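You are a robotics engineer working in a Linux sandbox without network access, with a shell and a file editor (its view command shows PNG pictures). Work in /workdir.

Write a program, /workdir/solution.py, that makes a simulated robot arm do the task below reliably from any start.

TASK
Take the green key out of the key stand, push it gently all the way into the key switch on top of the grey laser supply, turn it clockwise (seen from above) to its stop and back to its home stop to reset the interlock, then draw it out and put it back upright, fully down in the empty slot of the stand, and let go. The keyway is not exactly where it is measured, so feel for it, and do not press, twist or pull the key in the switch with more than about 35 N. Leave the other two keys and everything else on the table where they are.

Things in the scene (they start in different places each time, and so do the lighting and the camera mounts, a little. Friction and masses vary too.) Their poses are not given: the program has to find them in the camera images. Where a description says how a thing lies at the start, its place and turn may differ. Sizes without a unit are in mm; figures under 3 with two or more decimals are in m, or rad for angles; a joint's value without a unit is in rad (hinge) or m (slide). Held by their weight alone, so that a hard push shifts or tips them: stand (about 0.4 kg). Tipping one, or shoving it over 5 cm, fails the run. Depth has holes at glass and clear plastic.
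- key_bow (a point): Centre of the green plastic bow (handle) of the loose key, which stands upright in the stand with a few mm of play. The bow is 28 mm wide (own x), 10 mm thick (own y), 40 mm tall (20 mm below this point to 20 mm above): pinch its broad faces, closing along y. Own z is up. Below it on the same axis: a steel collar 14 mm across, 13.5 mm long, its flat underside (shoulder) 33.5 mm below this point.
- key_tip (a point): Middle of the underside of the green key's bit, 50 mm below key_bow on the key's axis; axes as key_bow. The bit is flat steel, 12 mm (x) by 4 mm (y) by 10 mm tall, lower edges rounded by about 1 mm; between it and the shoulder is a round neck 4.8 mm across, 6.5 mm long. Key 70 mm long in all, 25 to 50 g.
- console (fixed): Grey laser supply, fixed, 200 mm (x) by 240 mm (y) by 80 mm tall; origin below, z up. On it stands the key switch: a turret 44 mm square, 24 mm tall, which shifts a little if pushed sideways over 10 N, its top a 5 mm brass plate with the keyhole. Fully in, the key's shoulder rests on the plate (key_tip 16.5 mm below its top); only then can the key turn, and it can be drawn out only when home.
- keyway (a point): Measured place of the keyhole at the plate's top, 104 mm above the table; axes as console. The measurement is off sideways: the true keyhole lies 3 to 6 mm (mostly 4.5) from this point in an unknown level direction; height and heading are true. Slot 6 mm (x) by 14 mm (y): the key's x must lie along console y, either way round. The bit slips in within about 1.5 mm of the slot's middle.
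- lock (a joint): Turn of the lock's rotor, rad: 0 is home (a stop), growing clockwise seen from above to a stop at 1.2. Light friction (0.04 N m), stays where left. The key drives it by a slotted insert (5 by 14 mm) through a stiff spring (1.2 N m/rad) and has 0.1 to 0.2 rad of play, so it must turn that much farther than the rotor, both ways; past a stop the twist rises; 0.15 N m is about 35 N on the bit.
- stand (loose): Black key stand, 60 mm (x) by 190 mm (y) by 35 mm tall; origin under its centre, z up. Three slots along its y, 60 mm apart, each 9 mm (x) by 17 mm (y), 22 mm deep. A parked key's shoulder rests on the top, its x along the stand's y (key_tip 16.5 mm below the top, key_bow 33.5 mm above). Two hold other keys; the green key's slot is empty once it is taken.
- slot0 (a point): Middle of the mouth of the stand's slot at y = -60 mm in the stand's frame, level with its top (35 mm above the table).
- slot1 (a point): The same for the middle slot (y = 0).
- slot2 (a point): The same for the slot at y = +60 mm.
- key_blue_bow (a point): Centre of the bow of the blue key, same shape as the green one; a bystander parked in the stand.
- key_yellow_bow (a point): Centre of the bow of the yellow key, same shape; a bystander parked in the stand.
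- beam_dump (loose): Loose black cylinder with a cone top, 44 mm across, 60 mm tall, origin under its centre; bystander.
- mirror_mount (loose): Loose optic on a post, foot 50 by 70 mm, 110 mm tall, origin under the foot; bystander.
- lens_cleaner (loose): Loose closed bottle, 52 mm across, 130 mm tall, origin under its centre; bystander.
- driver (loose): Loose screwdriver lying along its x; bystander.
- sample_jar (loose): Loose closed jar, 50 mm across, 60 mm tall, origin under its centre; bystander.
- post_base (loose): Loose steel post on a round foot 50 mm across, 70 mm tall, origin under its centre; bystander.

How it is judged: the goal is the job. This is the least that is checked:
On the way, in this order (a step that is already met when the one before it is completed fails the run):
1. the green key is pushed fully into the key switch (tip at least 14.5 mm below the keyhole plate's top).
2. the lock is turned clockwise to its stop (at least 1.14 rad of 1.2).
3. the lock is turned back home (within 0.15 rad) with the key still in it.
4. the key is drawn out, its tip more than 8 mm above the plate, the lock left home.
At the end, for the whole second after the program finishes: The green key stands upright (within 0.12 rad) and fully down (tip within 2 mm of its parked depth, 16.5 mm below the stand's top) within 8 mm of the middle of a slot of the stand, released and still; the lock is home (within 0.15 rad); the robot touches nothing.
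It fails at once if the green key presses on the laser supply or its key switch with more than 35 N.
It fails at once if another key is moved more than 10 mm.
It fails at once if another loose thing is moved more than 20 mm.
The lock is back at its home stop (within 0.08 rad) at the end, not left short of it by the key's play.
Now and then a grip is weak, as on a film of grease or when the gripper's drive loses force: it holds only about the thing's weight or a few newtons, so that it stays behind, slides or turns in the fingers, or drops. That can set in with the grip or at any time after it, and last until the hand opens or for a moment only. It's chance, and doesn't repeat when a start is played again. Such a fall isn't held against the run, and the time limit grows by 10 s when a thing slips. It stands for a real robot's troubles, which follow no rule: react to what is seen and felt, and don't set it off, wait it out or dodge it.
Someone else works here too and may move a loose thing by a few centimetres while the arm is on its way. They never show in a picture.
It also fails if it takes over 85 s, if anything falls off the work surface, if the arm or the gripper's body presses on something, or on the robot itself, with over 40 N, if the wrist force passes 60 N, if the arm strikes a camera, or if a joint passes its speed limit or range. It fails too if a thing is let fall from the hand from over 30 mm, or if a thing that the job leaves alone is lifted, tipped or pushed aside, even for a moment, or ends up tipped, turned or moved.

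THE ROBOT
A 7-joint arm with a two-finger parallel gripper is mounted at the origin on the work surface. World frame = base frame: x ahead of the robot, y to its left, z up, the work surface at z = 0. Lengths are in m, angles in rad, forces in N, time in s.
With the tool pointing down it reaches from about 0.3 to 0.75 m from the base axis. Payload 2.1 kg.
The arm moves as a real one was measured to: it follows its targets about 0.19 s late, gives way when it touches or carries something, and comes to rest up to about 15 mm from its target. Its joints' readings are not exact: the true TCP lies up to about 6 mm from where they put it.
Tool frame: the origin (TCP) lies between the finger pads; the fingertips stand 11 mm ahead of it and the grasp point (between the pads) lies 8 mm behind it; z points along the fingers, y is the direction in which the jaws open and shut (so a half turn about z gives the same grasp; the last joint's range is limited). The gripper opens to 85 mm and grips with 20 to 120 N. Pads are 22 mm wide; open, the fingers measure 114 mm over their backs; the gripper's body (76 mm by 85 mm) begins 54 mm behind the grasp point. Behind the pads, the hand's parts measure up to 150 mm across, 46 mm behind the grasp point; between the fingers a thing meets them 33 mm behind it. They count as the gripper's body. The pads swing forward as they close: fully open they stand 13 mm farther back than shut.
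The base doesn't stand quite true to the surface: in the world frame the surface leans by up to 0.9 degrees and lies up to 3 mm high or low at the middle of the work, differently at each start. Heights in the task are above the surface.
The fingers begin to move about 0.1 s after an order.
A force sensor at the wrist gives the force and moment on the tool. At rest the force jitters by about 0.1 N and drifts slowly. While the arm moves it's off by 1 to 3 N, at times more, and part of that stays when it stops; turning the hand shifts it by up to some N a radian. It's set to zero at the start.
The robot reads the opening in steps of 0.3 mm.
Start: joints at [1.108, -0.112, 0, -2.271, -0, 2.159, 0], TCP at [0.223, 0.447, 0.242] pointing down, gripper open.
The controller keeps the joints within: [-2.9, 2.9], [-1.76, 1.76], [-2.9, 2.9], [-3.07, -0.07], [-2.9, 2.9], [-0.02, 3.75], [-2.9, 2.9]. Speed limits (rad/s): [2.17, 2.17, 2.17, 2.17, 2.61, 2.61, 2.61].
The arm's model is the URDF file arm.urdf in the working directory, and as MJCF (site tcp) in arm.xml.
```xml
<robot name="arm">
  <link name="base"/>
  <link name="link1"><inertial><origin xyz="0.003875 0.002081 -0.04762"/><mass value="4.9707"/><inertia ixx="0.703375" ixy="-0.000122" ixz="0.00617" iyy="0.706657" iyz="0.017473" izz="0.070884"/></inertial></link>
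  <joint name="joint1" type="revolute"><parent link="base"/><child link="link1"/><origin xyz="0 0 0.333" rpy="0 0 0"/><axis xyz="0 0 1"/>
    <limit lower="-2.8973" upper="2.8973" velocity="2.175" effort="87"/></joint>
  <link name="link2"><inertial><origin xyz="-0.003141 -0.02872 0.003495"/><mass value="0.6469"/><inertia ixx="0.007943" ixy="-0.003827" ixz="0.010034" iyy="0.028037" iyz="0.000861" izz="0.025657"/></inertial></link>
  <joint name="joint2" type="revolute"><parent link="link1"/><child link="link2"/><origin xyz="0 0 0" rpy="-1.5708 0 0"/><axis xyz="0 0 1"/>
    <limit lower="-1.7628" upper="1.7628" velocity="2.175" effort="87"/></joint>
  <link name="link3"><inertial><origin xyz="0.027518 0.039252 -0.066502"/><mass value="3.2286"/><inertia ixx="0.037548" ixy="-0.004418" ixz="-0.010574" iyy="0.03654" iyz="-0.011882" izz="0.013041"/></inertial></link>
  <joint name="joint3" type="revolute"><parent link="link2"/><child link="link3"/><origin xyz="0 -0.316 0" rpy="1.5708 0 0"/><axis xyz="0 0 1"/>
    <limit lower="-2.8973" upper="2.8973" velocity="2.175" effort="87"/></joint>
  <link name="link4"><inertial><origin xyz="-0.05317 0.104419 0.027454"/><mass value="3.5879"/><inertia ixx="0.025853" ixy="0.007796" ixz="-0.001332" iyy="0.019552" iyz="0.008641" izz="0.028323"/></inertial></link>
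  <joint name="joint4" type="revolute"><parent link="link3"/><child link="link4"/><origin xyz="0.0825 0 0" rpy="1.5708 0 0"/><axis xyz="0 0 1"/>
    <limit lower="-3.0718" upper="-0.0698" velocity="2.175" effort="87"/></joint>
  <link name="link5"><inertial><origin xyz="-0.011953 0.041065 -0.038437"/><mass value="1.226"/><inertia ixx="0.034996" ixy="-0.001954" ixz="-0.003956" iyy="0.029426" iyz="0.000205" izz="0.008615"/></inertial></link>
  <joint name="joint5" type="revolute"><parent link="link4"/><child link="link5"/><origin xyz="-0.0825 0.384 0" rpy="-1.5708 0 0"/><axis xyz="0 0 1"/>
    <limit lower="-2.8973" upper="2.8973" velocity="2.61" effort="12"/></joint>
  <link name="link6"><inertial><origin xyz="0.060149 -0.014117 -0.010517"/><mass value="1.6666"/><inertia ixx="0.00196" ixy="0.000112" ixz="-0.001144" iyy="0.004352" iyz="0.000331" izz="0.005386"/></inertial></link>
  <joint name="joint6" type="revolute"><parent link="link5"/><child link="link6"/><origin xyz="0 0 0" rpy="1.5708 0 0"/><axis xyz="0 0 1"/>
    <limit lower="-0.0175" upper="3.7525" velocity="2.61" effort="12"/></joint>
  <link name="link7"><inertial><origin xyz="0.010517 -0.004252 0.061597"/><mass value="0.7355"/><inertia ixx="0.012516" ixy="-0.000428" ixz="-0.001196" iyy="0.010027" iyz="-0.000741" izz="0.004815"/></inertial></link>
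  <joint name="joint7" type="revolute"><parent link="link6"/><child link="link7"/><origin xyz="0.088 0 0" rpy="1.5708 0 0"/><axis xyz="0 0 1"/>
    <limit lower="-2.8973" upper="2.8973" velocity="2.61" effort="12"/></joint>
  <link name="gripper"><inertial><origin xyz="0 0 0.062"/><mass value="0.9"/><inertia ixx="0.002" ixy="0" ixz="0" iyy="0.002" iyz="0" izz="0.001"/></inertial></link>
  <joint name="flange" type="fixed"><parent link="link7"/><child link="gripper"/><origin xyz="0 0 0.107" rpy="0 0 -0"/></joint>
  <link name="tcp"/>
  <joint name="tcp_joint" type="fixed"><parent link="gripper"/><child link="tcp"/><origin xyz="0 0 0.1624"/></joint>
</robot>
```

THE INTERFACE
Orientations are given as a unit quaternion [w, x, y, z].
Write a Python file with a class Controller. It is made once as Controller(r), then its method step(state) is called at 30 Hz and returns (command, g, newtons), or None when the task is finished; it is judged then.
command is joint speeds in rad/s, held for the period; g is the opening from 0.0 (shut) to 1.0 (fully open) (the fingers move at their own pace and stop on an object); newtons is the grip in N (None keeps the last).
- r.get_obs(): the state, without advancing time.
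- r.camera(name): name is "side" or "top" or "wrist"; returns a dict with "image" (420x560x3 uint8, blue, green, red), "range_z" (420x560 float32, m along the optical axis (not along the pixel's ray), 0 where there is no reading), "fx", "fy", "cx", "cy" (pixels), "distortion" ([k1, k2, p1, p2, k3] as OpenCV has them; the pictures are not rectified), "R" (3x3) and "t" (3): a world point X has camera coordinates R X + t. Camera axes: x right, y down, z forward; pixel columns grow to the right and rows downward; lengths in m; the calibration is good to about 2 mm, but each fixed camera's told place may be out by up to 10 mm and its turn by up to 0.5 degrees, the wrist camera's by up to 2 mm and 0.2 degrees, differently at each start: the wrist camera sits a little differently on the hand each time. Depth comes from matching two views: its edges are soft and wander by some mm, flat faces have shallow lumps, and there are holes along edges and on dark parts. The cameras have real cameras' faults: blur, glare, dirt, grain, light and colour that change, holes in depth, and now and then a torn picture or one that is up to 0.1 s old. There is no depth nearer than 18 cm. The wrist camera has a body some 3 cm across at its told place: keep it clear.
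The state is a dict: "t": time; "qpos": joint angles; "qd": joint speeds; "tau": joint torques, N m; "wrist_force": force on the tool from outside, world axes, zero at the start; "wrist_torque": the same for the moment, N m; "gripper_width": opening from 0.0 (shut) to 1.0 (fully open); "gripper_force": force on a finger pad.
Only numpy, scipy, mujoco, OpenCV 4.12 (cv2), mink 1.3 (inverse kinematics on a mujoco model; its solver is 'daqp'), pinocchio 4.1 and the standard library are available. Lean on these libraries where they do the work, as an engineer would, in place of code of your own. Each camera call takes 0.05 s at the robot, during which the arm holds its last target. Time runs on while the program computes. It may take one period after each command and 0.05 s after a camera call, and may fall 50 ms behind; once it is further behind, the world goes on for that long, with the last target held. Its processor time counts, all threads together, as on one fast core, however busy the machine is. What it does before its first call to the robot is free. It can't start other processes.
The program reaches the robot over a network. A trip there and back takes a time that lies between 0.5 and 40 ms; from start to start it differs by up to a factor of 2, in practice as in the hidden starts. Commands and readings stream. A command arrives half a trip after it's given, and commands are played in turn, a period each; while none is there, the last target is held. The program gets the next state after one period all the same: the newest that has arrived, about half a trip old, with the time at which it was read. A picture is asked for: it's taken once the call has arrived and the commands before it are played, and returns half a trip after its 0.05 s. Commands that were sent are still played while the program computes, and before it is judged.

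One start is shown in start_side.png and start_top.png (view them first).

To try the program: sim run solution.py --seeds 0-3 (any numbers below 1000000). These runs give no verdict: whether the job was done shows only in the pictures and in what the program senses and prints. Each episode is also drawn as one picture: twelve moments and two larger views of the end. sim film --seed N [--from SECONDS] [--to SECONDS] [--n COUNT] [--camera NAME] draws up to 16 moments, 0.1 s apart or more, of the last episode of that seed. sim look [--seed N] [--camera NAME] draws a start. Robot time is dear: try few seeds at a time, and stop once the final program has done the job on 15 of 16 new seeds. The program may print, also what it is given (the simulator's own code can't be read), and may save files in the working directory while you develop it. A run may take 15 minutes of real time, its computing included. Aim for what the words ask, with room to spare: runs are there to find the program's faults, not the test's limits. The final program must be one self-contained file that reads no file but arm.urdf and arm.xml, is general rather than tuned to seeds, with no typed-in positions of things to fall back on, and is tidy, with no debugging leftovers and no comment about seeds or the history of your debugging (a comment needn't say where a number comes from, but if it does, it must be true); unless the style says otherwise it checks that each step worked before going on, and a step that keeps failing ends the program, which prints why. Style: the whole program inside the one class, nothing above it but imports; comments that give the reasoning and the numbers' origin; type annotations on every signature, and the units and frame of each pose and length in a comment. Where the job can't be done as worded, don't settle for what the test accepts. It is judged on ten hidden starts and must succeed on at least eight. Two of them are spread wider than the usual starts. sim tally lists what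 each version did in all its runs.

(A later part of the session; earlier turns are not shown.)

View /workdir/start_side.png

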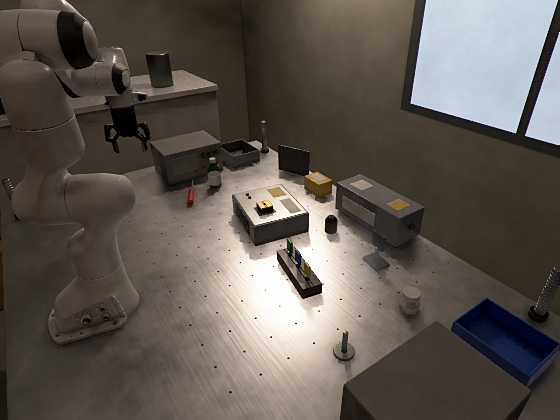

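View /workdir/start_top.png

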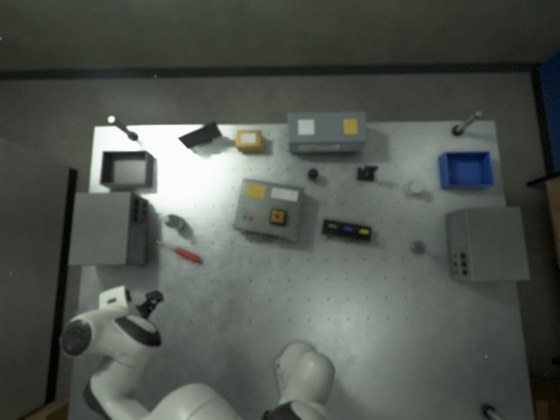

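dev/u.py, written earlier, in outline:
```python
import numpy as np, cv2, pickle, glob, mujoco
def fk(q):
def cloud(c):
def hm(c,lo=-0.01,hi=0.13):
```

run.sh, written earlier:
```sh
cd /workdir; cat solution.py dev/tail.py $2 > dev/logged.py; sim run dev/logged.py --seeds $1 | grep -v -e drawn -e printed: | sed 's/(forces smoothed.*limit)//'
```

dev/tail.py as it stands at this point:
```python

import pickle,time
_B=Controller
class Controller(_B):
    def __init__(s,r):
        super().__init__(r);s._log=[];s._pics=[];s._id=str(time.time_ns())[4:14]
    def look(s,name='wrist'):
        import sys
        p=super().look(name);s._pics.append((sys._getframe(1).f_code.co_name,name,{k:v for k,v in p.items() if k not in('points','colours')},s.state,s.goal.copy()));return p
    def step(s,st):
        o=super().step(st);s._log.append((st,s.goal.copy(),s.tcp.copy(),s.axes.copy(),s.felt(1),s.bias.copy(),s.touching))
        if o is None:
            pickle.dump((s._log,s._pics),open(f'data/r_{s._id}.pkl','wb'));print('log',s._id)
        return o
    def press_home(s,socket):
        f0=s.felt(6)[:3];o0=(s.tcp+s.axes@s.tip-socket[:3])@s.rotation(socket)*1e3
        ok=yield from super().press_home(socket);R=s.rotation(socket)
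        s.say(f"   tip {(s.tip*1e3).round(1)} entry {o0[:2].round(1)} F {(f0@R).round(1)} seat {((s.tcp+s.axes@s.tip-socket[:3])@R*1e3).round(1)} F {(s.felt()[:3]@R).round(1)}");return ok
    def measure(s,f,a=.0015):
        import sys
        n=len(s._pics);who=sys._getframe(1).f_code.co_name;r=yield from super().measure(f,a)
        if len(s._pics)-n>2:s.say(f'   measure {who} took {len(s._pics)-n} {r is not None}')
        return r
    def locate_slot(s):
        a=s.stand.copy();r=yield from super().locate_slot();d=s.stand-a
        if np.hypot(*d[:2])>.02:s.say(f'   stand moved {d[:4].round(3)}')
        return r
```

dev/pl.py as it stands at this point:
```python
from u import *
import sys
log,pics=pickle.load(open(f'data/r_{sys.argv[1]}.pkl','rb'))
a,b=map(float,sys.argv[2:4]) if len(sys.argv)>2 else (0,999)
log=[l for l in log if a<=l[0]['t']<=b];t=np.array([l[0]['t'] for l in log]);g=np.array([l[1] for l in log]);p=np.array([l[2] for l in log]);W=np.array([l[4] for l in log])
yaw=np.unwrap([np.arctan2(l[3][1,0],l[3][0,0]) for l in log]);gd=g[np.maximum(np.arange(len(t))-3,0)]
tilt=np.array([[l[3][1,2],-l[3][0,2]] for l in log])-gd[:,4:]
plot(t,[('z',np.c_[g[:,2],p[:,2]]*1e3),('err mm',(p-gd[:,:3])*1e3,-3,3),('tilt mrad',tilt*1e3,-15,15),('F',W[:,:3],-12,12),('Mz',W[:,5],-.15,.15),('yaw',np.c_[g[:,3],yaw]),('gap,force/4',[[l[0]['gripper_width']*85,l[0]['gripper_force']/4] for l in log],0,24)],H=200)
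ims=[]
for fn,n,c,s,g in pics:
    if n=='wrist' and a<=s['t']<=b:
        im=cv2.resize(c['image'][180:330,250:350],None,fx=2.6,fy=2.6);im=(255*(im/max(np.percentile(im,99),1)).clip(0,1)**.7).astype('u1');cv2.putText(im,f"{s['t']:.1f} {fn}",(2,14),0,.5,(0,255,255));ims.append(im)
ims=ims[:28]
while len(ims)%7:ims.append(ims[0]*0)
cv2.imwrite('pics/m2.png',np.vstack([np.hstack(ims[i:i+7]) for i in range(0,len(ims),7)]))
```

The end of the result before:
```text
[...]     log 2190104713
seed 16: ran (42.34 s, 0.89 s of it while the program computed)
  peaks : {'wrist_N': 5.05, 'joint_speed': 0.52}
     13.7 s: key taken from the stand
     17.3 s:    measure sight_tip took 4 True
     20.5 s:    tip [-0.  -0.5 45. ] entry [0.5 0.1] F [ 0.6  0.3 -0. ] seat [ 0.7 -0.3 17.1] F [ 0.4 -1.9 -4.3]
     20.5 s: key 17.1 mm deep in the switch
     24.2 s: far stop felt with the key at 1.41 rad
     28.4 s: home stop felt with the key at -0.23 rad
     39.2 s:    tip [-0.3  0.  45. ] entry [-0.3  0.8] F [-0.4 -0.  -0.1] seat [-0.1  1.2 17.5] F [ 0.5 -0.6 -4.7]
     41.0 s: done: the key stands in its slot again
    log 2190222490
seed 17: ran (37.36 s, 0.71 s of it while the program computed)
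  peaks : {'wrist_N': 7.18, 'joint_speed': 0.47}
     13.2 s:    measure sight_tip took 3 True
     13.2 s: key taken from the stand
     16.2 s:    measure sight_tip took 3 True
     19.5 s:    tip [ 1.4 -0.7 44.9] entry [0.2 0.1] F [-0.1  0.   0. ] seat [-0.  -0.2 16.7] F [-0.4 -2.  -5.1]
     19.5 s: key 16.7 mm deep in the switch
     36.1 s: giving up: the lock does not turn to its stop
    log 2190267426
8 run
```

```bash
cd /workdir; wc -l solution.py; ls -la data | tail -9; python dev/pl.py 2190267426 17 37 2>/dev/null; cp pics/m.png pics/m3.png; python dev/pl.py 2189327487 10 40; ls -t pics | head -12
```

View /workdir/pics/m3.png

View /workdir/pics/m.png

```text
757 solution.py
-rw-r--r-- 1 agent agent 42109341 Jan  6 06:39 r_2175276477.pkl
-rw-r--r-- 1 agent agent  1434219 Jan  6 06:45 r_2178423019.pkl
-rw-r--r-- 1 agent agent  1434219 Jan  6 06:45 r_2178423065.pkl
-rw-r--r-- 1 agent agent 62095903 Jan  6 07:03 r_2189327487.pkl
-rw-r--r-- 1 agent agent 55345667 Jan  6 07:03 r_2189327492.pkl
-rw-r--r-- 1 agent agent 55389052 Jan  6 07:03 r_2189534165.pkl
-rw-r--r-- 1 agent agent 51995049 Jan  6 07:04 r_2190104713.pkl
-rw-r--r-- 1 agent agent 53653565 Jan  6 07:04 r_2190222490.pkl
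-rw-r--r-- 1 agent agent 37078102 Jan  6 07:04 r_2190267426.pkl
m2.png
m.png
m3.png
film_26_17.png
film_26_16.png
film_26_15.png
film_26_14.png
film_26_13.png
film_26_12.png
film_26_11.png
film_26_10.png
film_18_9.png
```

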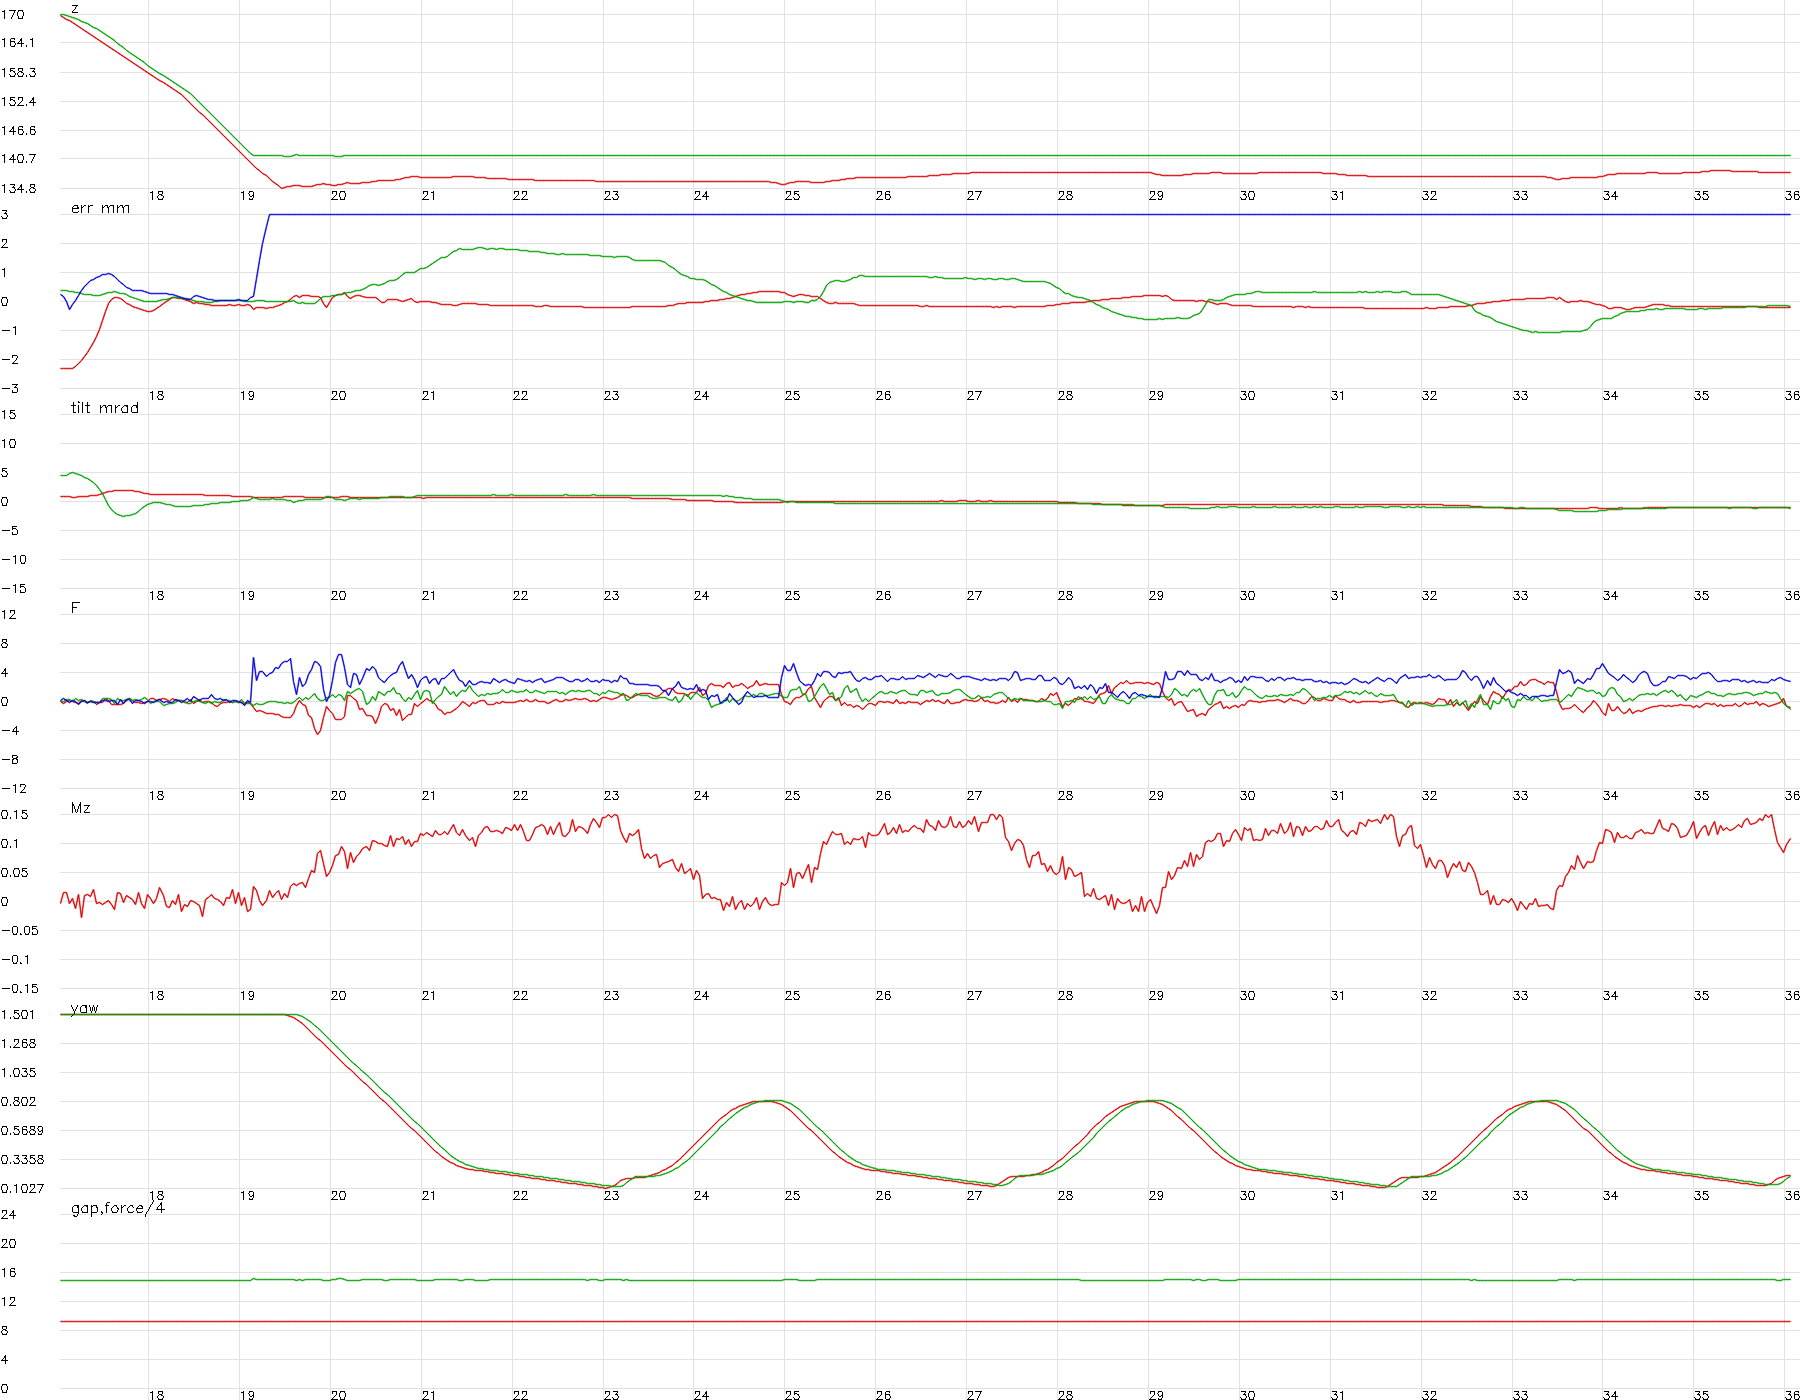

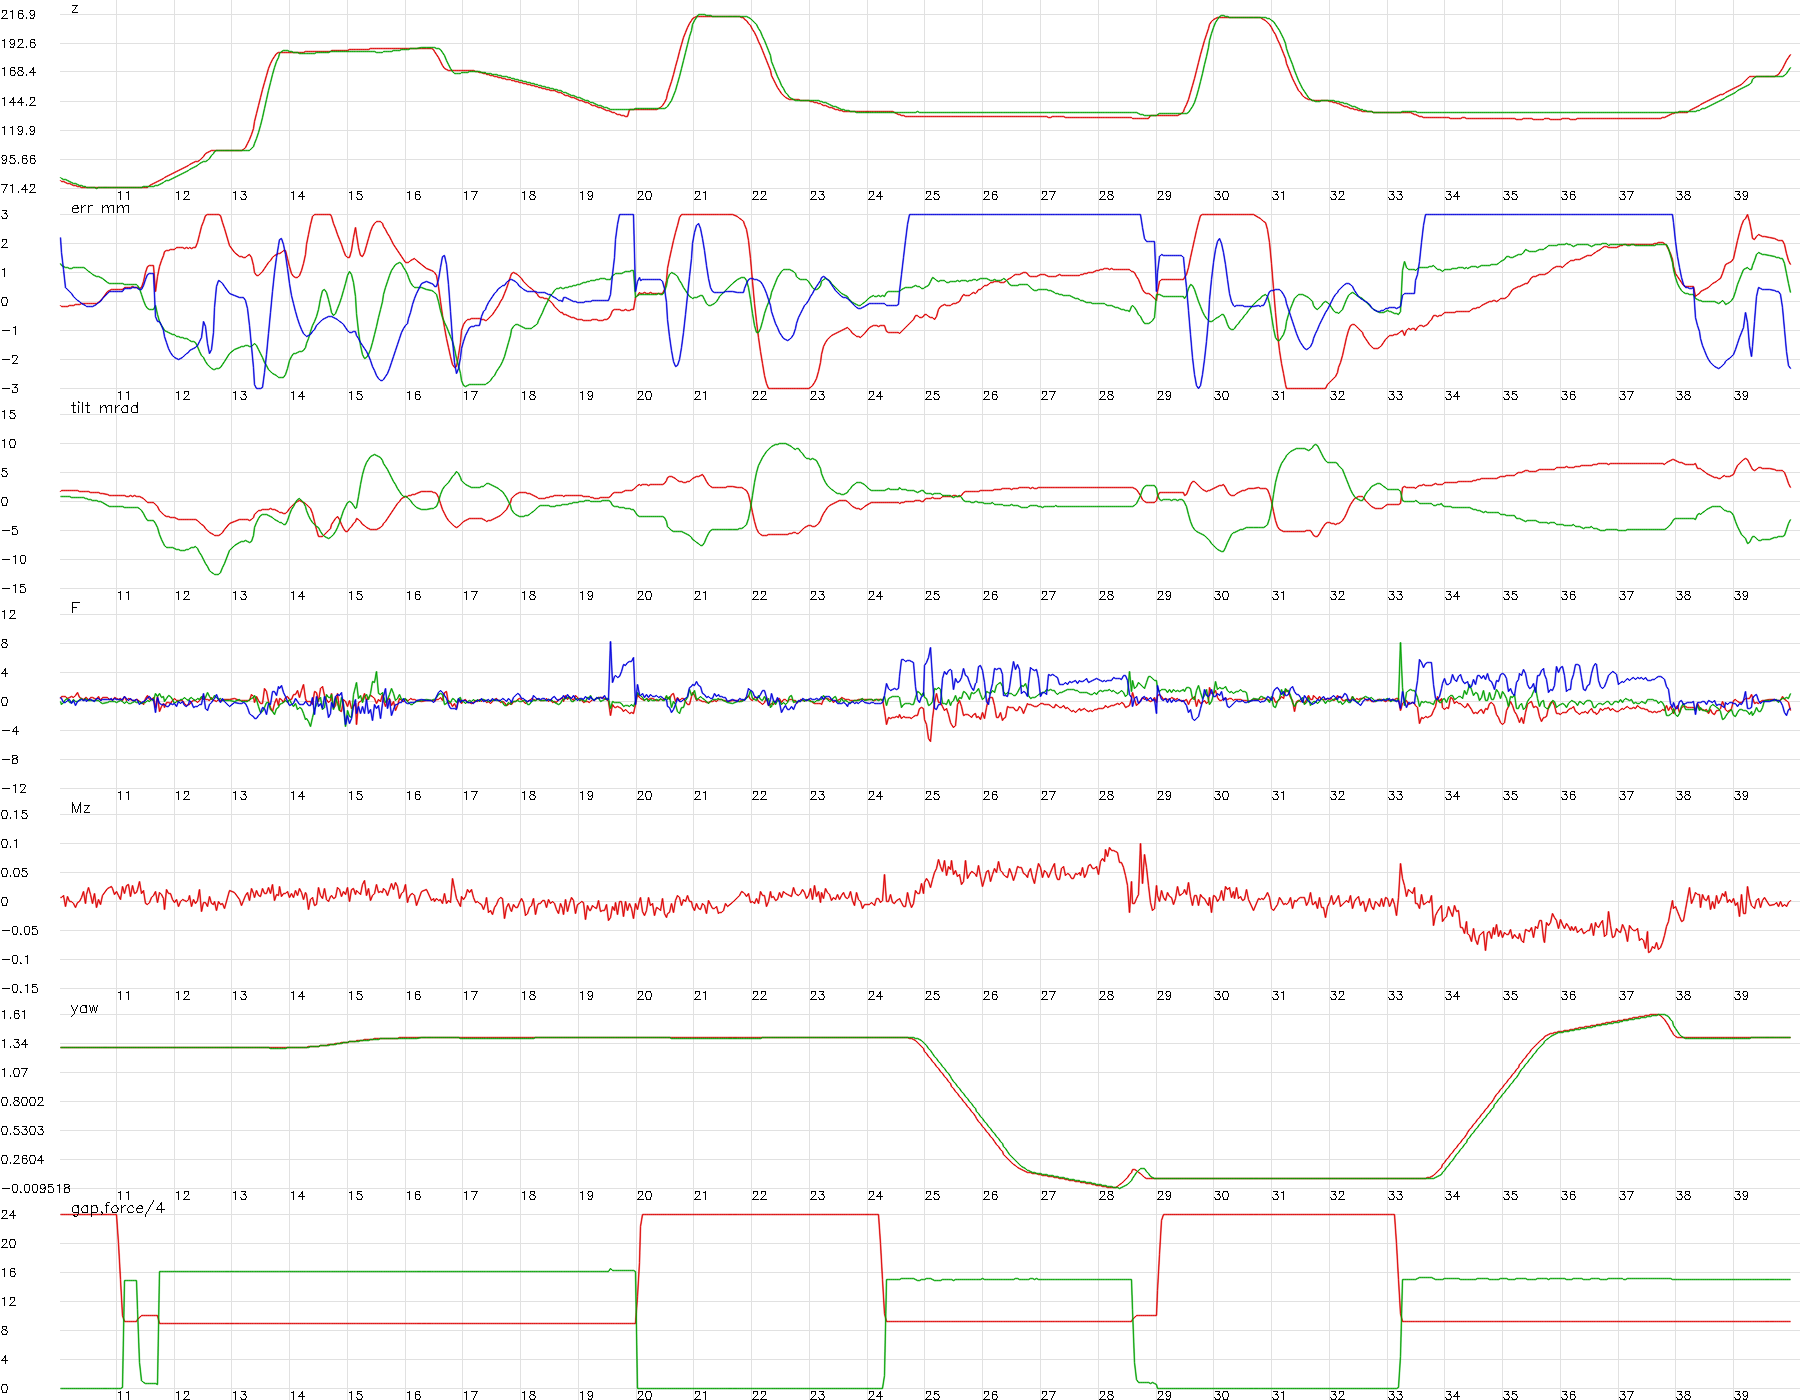

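```bash
cd /workdir; python - <<'E'
s=open('dev/tail.py').read()
s=s.replace("import pickle,time","import pickle,time,os").replace("s._id=str(time.time_ns())[4:14]","s._id=os.urandom(3).hex()")
s=s.replace("{k:v for k,v in p.items() if k not in('points','colours')}","{k:v for k,v in p.items() if k!='points'}")
s=s.replace("pickle.dump((s._log,s._pics),open(f'data/r_{s._id}.pkl','wb'));print('log',s._id)","""print('log',s._id)
            pickle.dump((s._log,s._pics[:30]),open(f'data/r_{s._id}.pkl','wb'))
            for i in range(30,len(s._pics),30):pickle.dump(s._pics[i:i+30],open(f'data/r_{s._id}.more{i//30}','wb'))""")
open('dev/tail.py','w').write(s)
open('dev/u.py','a').write('''
def load(i):
    log,pics=pickle.load(open(f'data/r_{i}.pkl','rb'))
    for f in sorted(glob.glob(f'data/r_{i}.more*')):pics+=pickle.load(open(f,'rb'))
    return log,pics
''')
s=open('dev/pl.py').read().replace("pickle.load(open(f'data/r_{sys.argv[1]}.pkl','rb'))","load(sys.argv[1])");open('dev/pl.py','w').write(s)
E
bash dev/run.sh 13
cat > dev/b1.py <<'E'
from u import *
import sys
rows=[]
for i in sys.argv[1:]:
    log,pics=load(i);row=[]
    for fn,n,c,s,g in pics:
        if n=='wrist' and s['gripper_width']<.2:
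            z=c['range_z'][215:250,278:312];im=cv2.applyColorMap(np.clip((z-.17)/.06*255,0,255).astype('u1'),cv2.COLORMAP_TURBO);im[z==0]=0;im[:,0]=255;im=cv2.resize(im,None,fx=4,fy=4,interpolation=0);cv2.putText(im,f"{s['t']:.1f}",(8,135),0,.5,(255,255,255));row.append(im)
    rows.append(np.hstack((row+[row[0]*0]*15)[:15]))
cv2.imwrite('pics/m2.png',np.vstack(rows))
E
python dev/b1.py 2189327487 2189327492 2189534165 2190104713 2190222490 2190267426
```

View /workdir/pics/m2.png

View /workdir/pics/film_26_10.png

```text
seed 13: ran (8.0 s, 0.35 s of it while the program computed)
  peaks : {'wrist_N': 1.52, 'joint_speed': 0.64}
      4.2 s:    measure locate_keyhole took 5 False
      5.3 s:    measure locate_keyhole took 5 False
      6.7 s:    measure locate_keyhole took 5 False
      6.7 s: giving up: the wrist camera does not find the keyhole
    log 45c2c9
1 run
```

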